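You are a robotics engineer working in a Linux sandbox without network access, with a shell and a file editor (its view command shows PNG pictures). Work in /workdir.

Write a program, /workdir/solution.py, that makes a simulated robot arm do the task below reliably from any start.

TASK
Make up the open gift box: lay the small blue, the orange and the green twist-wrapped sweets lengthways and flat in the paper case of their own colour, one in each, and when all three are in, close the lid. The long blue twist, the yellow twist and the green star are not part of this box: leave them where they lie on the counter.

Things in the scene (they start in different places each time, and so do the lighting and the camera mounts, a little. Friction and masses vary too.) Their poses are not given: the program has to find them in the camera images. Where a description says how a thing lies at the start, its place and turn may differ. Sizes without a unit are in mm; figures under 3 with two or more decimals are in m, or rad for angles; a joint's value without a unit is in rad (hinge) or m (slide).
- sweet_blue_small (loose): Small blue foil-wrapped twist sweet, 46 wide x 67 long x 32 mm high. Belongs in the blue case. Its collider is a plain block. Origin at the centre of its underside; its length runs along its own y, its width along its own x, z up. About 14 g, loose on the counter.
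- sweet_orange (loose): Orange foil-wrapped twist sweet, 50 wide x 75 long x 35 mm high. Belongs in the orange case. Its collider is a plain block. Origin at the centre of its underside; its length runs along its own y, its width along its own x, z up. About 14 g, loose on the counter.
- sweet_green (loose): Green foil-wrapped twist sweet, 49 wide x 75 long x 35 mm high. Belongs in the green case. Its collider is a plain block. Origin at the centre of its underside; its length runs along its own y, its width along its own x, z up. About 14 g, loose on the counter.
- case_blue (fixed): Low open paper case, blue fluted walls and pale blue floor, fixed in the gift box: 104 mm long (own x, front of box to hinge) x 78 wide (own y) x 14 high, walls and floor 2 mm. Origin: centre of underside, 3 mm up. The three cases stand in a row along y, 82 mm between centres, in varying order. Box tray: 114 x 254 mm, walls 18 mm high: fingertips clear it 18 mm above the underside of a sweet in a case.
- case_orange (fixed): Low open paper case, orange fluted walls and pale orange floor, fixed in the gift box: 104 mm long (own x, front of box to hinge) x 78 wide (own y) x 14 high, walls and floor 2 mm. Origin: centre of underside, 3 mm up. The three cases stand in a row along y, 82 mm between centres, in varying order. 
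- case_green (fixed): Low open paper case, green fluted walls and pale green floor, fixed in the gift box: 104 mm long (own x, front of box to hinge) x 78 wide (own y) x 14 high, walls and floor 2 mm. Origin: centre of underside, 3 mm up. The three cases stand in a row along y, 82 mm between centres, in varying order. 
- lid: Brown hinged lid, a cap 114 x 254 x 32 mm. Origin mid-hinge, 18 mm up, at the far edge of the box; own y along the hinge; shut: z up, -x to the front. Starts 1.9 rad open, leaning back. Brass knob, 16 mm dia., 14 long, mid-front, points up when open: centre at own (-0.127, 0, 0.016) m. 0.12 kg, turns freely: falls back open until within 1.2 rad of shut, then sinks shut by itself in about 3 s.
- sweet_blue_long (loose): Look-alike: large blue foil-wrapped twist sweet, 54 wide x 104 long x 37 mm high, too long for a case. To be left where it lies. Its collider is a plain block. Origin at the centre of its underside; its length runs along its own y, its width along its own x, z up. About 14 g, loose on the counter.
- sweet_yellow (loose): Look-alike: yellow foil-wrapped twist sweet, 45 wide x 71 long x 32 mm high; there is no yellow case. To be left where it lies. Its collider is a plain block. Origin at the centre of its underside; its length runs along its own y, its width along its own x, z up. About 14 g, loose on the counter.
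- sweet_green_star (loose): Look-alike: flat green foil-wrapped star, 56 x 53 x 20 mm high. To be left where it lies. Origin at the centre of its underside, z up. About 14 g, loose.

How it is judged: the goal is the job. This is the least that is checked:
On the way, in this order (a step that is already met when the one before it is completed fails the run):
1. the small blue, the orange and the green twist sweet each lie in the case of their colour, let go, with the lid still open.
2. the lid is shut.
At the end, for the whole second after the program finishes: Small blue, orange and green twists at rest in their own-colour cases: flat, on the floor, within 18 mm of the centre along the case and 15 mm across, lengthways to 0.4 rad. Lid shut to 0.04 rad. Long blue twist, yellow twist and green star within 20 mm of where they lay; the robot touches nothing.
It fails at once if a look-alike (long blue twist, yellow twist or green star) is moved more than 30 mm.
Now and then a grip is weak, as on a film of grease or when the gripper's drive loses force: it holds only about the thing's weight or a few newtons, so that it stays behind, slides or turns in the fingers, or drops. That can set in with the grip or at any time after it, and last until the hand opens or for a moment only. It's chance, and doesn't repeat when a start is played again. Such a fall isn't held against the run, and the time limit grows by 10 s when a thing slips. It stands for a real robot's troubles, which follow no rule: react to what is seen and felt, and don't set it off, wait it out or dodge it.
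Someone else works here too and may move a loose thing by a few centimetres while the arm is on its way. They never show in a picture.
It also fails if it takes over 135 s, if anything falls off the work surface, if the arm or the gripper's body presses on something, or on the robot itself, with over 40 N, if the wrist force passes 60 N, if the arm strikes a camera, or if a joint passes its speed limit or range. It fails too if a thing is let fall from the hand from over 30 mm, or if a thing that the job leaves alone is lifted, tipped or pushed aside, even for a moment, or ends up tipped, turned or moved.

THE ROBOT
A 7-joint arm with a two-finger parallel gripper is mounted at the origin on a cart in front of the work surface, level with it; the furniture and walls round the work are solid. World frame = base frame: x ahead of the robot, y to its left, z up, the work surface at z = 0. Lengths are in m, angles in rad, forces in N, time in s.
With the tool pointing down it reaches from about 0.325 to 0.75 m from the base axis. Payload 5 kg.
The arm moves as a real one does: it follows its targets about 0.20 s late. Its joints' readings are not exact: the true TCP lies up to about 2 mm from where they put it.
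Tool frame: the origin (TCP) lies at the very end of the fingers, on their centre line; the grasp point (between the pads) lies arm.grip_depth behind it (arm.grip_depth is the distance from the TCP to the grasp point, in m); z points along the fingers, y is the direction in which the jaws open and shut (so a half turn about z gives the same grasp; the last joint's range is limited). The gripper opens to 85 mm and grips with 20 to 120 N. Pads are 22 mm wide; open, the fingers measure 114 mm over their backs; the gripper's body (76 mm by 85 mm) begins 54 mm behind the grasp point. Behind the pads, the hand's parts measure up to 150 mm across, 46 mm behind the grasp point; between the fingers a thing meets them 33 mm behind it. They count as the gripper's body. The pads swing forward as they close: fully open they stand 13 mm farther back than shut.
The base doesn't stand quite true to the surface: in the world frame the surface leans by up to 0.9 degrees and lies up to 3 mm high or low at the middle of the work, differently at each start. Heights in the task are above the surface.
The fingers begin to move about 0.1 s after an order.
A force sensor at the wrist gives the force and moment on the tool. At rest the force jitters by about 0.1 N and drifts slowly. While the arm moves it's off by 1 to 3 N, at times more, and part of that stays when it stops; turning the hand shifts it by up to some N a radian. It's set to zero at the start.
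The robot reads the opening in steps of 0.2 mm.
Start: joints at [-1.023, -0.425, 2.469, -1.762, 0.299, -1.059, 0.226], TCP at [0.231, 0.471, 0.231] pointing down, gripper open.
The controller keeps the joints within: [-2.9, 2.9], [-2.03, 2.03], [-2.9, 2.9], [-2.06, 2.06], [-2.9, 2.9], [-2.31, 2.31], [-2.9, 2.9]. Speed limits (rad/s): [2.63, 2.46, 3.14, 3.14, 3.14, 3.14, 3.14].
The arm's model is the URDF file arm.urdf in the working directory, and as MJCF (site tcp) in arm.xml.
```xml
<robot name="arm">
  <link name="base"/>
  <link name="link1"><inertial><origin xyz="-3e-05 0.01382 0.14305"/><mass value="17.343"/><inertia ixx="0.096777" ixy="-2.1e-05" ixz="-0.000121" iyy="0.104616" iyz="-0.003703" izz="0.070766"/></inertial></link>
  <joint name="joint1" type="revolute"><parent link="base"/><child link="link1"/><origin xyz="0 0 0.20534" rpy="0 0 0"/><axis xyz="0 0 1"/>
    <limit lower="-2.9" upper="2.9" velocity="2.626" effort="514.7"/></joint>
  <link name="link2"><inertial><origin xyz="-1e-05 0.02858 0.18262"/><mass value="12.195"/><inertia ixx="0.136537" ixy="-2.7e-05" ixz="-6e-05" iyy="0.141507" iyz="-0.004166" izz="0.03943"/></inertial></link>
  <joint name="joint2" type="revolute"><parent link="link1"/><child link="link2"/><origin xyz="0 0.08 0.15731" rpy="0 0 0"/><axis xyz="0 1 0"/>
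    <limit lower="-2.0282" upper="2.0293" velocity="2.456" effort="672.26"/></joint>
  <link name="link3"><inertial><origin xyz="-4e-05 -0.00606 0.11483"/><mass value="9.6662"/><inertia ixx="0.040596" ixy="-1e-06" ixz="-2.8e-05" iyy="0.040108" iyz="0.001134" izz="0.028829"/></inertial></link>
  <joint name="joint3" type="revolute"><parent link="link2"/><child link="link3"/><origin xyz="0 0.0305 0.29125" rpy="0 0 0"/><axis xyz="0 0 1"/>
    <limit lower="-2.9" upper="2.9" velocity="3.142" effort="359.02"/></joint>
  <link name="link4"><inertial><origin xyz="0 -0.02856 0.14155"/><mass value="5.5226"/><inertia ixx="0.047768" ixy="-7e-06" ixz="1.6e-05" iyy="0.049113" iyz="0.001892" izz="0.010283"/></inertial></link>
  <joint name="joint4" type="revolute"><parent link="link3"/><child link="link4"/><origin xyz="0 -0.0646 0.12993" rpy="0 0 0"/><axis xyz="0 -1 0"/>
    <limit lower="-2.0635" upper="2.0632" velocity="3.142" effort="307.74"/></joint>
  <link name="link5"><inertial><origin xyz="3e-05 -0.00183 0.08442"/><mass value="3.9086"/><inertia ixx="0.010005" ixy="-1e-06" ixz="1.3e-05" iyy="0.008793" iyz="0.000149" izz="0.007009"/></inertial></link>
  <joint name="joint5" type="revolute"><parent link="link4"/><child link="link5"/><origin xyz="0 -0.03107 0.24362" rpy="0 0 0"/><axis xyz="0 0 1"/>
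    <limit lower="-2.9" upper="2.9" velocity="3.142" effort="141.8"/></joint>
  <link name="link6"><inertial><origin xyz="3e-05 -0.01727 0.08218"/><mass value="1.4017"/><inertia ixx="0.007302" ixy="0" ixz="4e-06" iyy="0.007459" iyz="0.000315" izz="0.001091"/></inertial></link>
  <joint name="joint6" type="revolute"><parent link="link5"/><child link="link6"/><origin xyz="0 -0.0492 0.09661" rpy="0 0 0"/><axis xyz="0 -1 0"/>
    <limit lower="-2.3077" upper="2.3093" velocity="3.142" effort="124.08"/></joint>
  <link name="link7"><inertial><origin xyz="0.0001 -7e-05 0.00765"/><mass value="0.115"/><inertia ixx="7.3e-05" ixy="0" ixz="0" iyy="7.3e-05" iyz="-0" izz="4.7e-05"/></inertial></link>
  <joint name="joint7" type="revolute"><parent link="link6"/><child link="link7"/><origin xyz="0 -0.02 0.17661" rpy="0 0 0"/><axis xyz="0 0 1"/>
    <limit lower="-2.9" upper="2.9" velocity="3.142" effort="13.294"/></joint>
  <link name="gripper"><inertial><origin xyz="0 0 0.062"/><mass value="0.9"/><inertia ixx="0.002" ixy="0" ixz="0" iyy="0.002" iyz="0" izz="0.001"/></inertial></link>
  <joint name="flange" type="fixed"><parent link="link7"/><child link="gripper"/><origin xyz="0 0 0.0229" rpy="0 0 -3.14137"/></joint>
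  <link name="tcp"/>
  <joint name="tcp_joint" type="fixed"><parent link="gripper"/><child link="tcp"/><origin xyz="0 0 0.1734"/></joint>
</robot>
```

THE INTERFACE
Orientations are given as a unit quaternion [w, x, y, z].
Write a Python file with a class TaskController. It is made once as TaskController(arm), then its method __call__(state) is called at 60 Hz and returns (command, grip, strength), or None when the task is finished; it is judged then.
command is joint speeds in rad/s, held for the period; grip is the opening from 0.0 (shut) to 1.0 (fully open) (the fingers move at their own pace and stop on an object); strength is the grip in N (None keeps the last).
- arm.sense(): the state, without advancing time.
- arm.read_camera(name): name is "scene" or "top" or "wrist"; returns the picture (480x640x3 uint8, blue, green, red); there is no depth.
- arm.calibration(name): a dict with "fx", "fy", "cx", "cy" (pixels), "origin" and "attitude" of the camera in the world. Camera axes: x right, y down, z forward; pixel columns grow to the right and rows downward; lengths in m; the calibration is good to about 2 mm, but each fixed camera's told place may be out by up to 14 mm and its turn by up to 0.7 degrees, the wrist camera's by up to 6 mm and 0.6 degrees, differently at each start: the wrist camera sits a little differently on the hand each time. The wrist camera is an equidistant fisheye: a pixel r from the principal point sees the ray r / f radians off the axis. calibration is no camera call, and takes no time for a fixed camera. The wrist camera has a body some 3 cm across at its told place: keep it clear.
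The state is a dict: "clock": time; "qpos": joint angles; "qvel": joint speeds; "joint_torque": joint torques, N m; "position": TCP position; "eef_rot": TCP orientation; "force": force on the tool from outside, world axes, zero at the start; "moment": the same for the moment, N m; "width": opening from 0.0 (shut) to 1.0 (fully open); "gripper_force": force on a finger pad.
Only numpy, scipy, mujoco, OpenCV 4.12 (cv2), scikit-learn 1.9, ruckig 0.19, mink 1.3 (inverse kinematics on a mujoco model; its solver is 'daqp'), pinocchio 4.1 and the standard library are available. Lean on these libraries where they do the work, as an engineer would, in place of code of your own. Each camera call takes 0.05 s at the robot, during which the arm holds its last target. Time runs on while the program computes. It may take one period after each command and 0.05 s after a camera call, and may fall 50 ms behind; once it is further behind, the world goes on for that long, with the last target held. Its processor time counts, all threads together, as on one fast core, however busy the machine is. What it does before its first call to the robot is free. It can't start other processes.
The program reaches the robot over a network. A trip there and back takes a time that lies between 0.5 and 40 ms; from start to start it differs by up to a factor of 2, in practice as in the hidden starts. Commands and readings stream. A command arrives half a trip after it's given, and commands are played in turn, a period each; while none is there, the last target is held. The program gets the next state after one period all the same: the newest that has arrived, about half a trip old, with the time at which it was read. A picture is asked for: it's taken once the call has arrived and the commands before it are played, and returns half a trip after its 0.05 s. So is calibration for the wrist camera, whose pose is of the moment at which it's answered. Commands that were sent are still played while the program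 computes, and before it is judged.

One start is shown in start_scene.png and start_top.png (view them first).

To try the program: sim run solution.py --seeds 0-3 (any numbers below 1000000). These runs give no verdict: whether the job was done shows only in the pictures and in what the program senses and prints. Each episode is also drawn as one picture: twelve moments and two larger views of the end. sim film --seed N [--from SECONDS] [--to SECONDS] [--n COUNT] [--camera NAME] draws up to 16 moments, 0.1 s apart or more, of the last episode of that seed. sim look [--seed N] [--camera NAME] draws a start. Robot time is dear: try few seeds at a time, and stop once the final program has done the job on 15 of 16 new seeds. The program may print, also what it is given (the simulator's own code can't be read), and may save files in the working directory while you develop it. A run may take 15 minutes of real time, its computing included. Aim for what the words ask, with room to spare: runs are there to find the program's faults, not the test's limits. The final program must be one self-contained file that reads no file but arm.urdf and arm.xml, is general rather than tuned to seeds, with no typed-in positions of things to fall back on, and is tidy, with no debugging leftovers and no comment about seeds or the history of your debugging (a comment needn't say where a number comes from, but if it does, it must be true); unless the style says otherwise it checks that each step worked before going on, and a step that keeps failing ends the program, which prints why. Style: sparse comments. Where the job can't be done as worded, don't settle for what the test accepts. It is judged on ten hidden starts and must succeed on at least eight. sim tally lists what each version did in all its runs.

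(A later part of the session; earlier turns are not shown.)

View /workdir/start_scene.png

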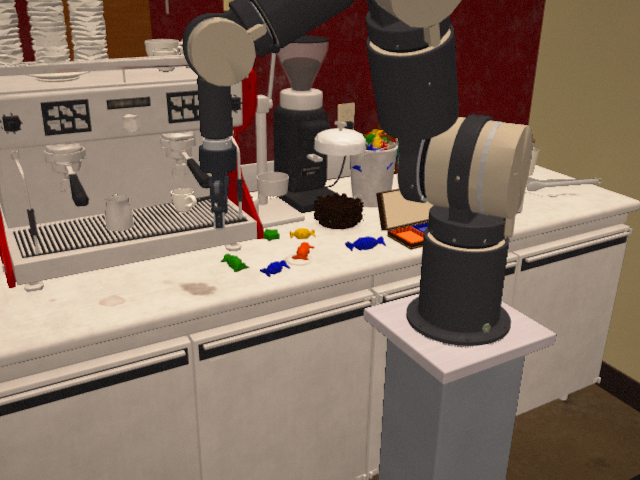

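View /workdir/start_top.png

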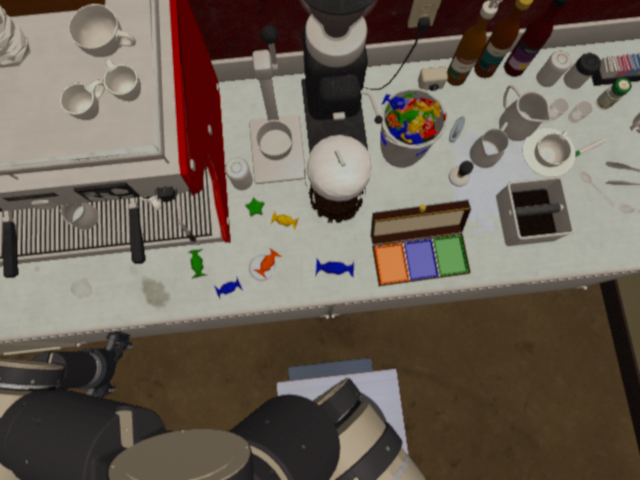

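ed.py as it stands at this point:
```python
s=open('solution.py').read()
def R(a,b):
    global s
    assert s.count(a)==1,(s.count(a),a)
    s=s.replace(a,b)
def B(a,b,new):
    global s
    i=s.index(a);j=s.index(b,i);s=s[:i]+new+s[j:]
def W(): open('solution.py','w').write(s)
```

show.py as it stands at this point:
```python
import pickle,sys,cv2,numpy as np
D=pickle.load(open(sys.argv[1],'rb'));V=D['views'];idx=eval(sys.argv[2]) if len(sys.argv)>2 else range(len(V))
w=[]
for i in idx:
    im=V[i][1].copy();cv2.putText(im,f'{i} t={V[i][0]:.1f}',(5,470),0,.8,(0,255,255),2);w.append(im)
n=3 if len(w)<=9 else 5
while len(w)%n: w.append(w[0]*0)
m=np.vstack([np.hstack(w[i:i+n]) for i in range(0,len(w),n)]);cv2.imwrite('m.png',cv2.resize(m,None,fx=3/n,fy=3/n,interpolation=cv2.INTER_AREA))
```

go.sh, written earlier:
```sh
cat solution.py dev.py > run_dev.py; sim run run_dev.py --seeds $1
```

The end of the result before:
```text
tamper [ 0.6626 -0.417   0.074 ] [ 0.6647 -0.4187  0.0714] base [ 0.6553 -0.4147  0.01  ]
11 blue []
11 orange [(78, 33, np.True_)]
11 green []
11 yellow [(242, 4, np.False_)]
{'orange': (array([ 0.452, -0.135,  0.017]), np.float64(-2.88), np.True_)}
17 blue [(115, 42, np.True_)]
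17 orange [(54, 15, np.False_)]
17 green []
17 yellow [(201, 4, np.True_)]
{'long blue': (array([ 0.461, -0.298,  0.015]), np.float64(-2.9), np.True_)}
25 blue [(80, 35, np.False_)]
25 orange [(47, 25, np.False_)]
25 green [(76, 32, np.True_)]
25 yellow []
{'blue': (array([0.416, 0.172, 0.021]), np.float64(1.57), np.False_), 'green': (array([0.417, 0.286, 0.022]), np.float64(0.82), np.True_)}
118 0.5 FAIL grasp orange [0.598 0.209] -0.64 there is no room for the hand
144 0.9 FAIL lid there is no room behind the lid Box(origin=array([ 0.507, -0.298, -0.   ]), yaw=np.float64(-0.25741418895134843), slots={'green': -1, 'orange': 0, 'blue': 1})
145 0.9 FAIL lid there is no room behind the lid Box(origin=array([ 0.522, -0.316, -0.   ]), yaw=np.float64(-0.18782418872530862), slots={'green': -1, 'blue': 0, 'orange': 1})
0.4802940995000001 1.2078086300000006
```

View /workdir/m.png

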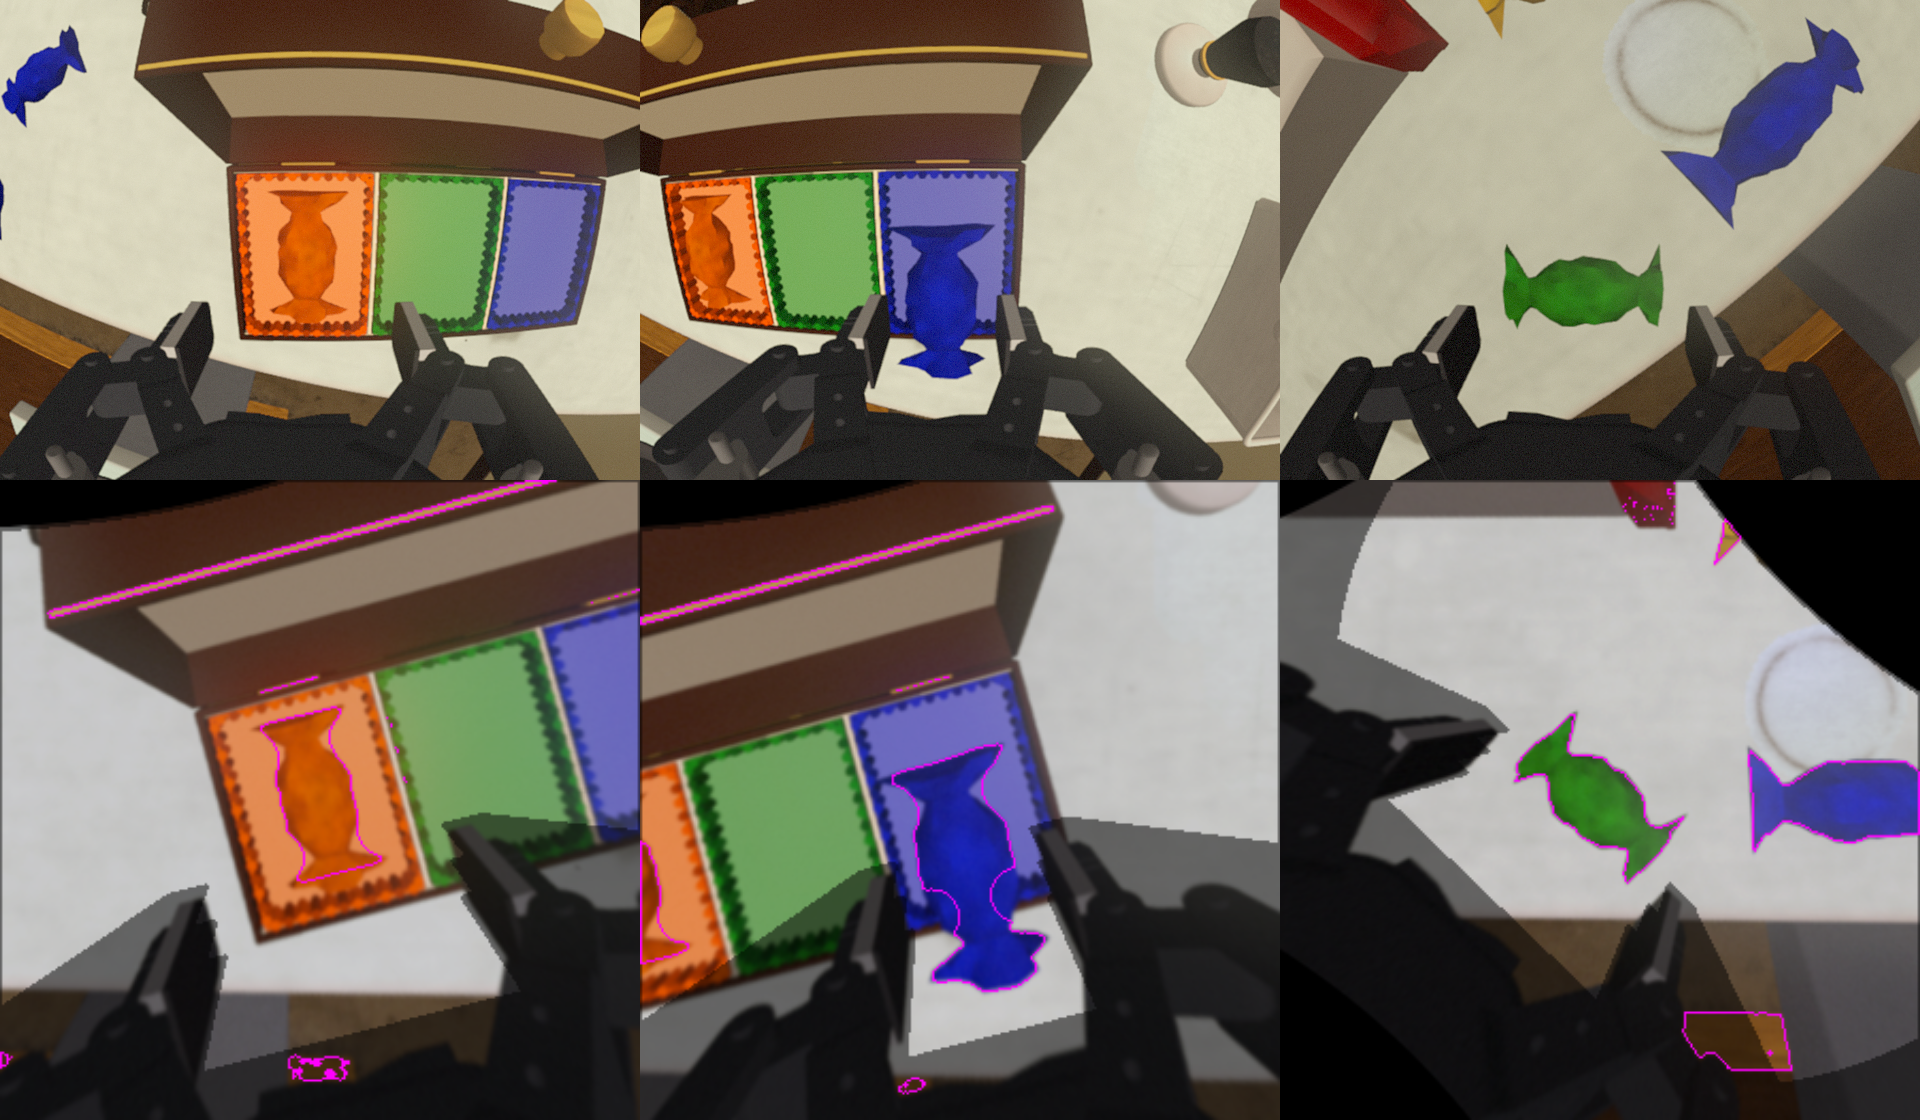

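```bash
cd /workdir; python - <<'E'
from ed import *
R("((0.660, -0.415, 0.0), (0.660, -0.415, 0.10), 0.030)","((0.660, -0.416, 0.0), (0.660, -0.416, 0.085), 0.024)")
B('''        pale = np.where(floor''','''        return sure |''','''        white = self.bgr.min(-1)
        pale = np.where(floor & self.paper(colour), white, 0).astype(np.float32)
        pale = cv2.dilate(pale, np.ones((int(0.05 / self.step) | 1,) * 2, np.uint8))
        dark = mask & (~case | (white < pale - 0.11))
        # The walls are as dark as the sweet, but too thin to be its body.
        sure = (self.morph(dark & (floor | ~case), cv2.MORPH_OPEN, 0.002)
                | self.morph(dark, cv2.MORPH_OPEN, 0.012))
''')
W()
E
OMP_NUM_THREADS=1 OPENBLAS_NUM_THREADS=1 python t2.py | grep -v "0.017)"; sh go.sh 1; python show.py d/r_0.2574* 'range(len(V)-9,len(V))'
```

View /workdir/m.png

```text
118 0.5 FAIL grasp orange [0.598 0.209] -0.64 there is no room for the hand
0.4819480399999999 1.2177710300000015
seed 1: ran (70.78 s, 2.12 s of it while the program computed)
  peaks (forces smoothed over 0.04 s; joint_speed as a share of its limit): {'wrist_N': 15.65, 'joint_speed': 0.69}
  printed:
      10.2 s  surface [ 0.0022 -0.0013  0.0104] mount [ 0.0768  0.0074 -0.1405] box [ 0.472  -0.2149 -0.0006] 0.259 ['star', 'green', 'yellow', 'orange', 'long blue', 'blue']
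    LOG d/r_0.2574_0.0312.pkl
      17.0 s  picked orange [0.4234 0.0364 0.0195] 0.28 (2, 0.0, 0, 0.016, 0.017) w 0.0495
      23.7 s  feel False planned 7 got 10.7 peak 1.2
       orange off [3.2 0.3] yaw -0.00
      25.6 s  the orange sweet is in its case
      31.8 s  picked blue [0.5256 0.0717 0.0183] -0.90 (0, 0.0, 0, 0.016, 0.017) w 0.0454
      36.7 s  feel True planned 7 got 1.6 peak 15.1
       blue off [0.2 0.6] yaw -0.02
      38.2 s  the blue sweet is in its case
      45.1 s  picked green [0.4142 0.2837 0.0221] 0.82 (0, 0.0, 0, 0.016, 0.017) w 0.0481
      52.8 s  feel False planned 7 got 10.7 peak 1.0
       green off [ 3.2 -0.2] yaw -0.02
      54.8 s  the green sweet is in its case
       blue off [1.4 0.1] yaw 0.01
       orange off [ 2.4 -0.3] yaw -0.01
       green off [ 1.2 -1. ] yaw -0.01
      69.1 s  done: three sweets packed and the lid shut
seed 1 drawn, picture: /workdir/pics/film_10_1.png
1 run
```

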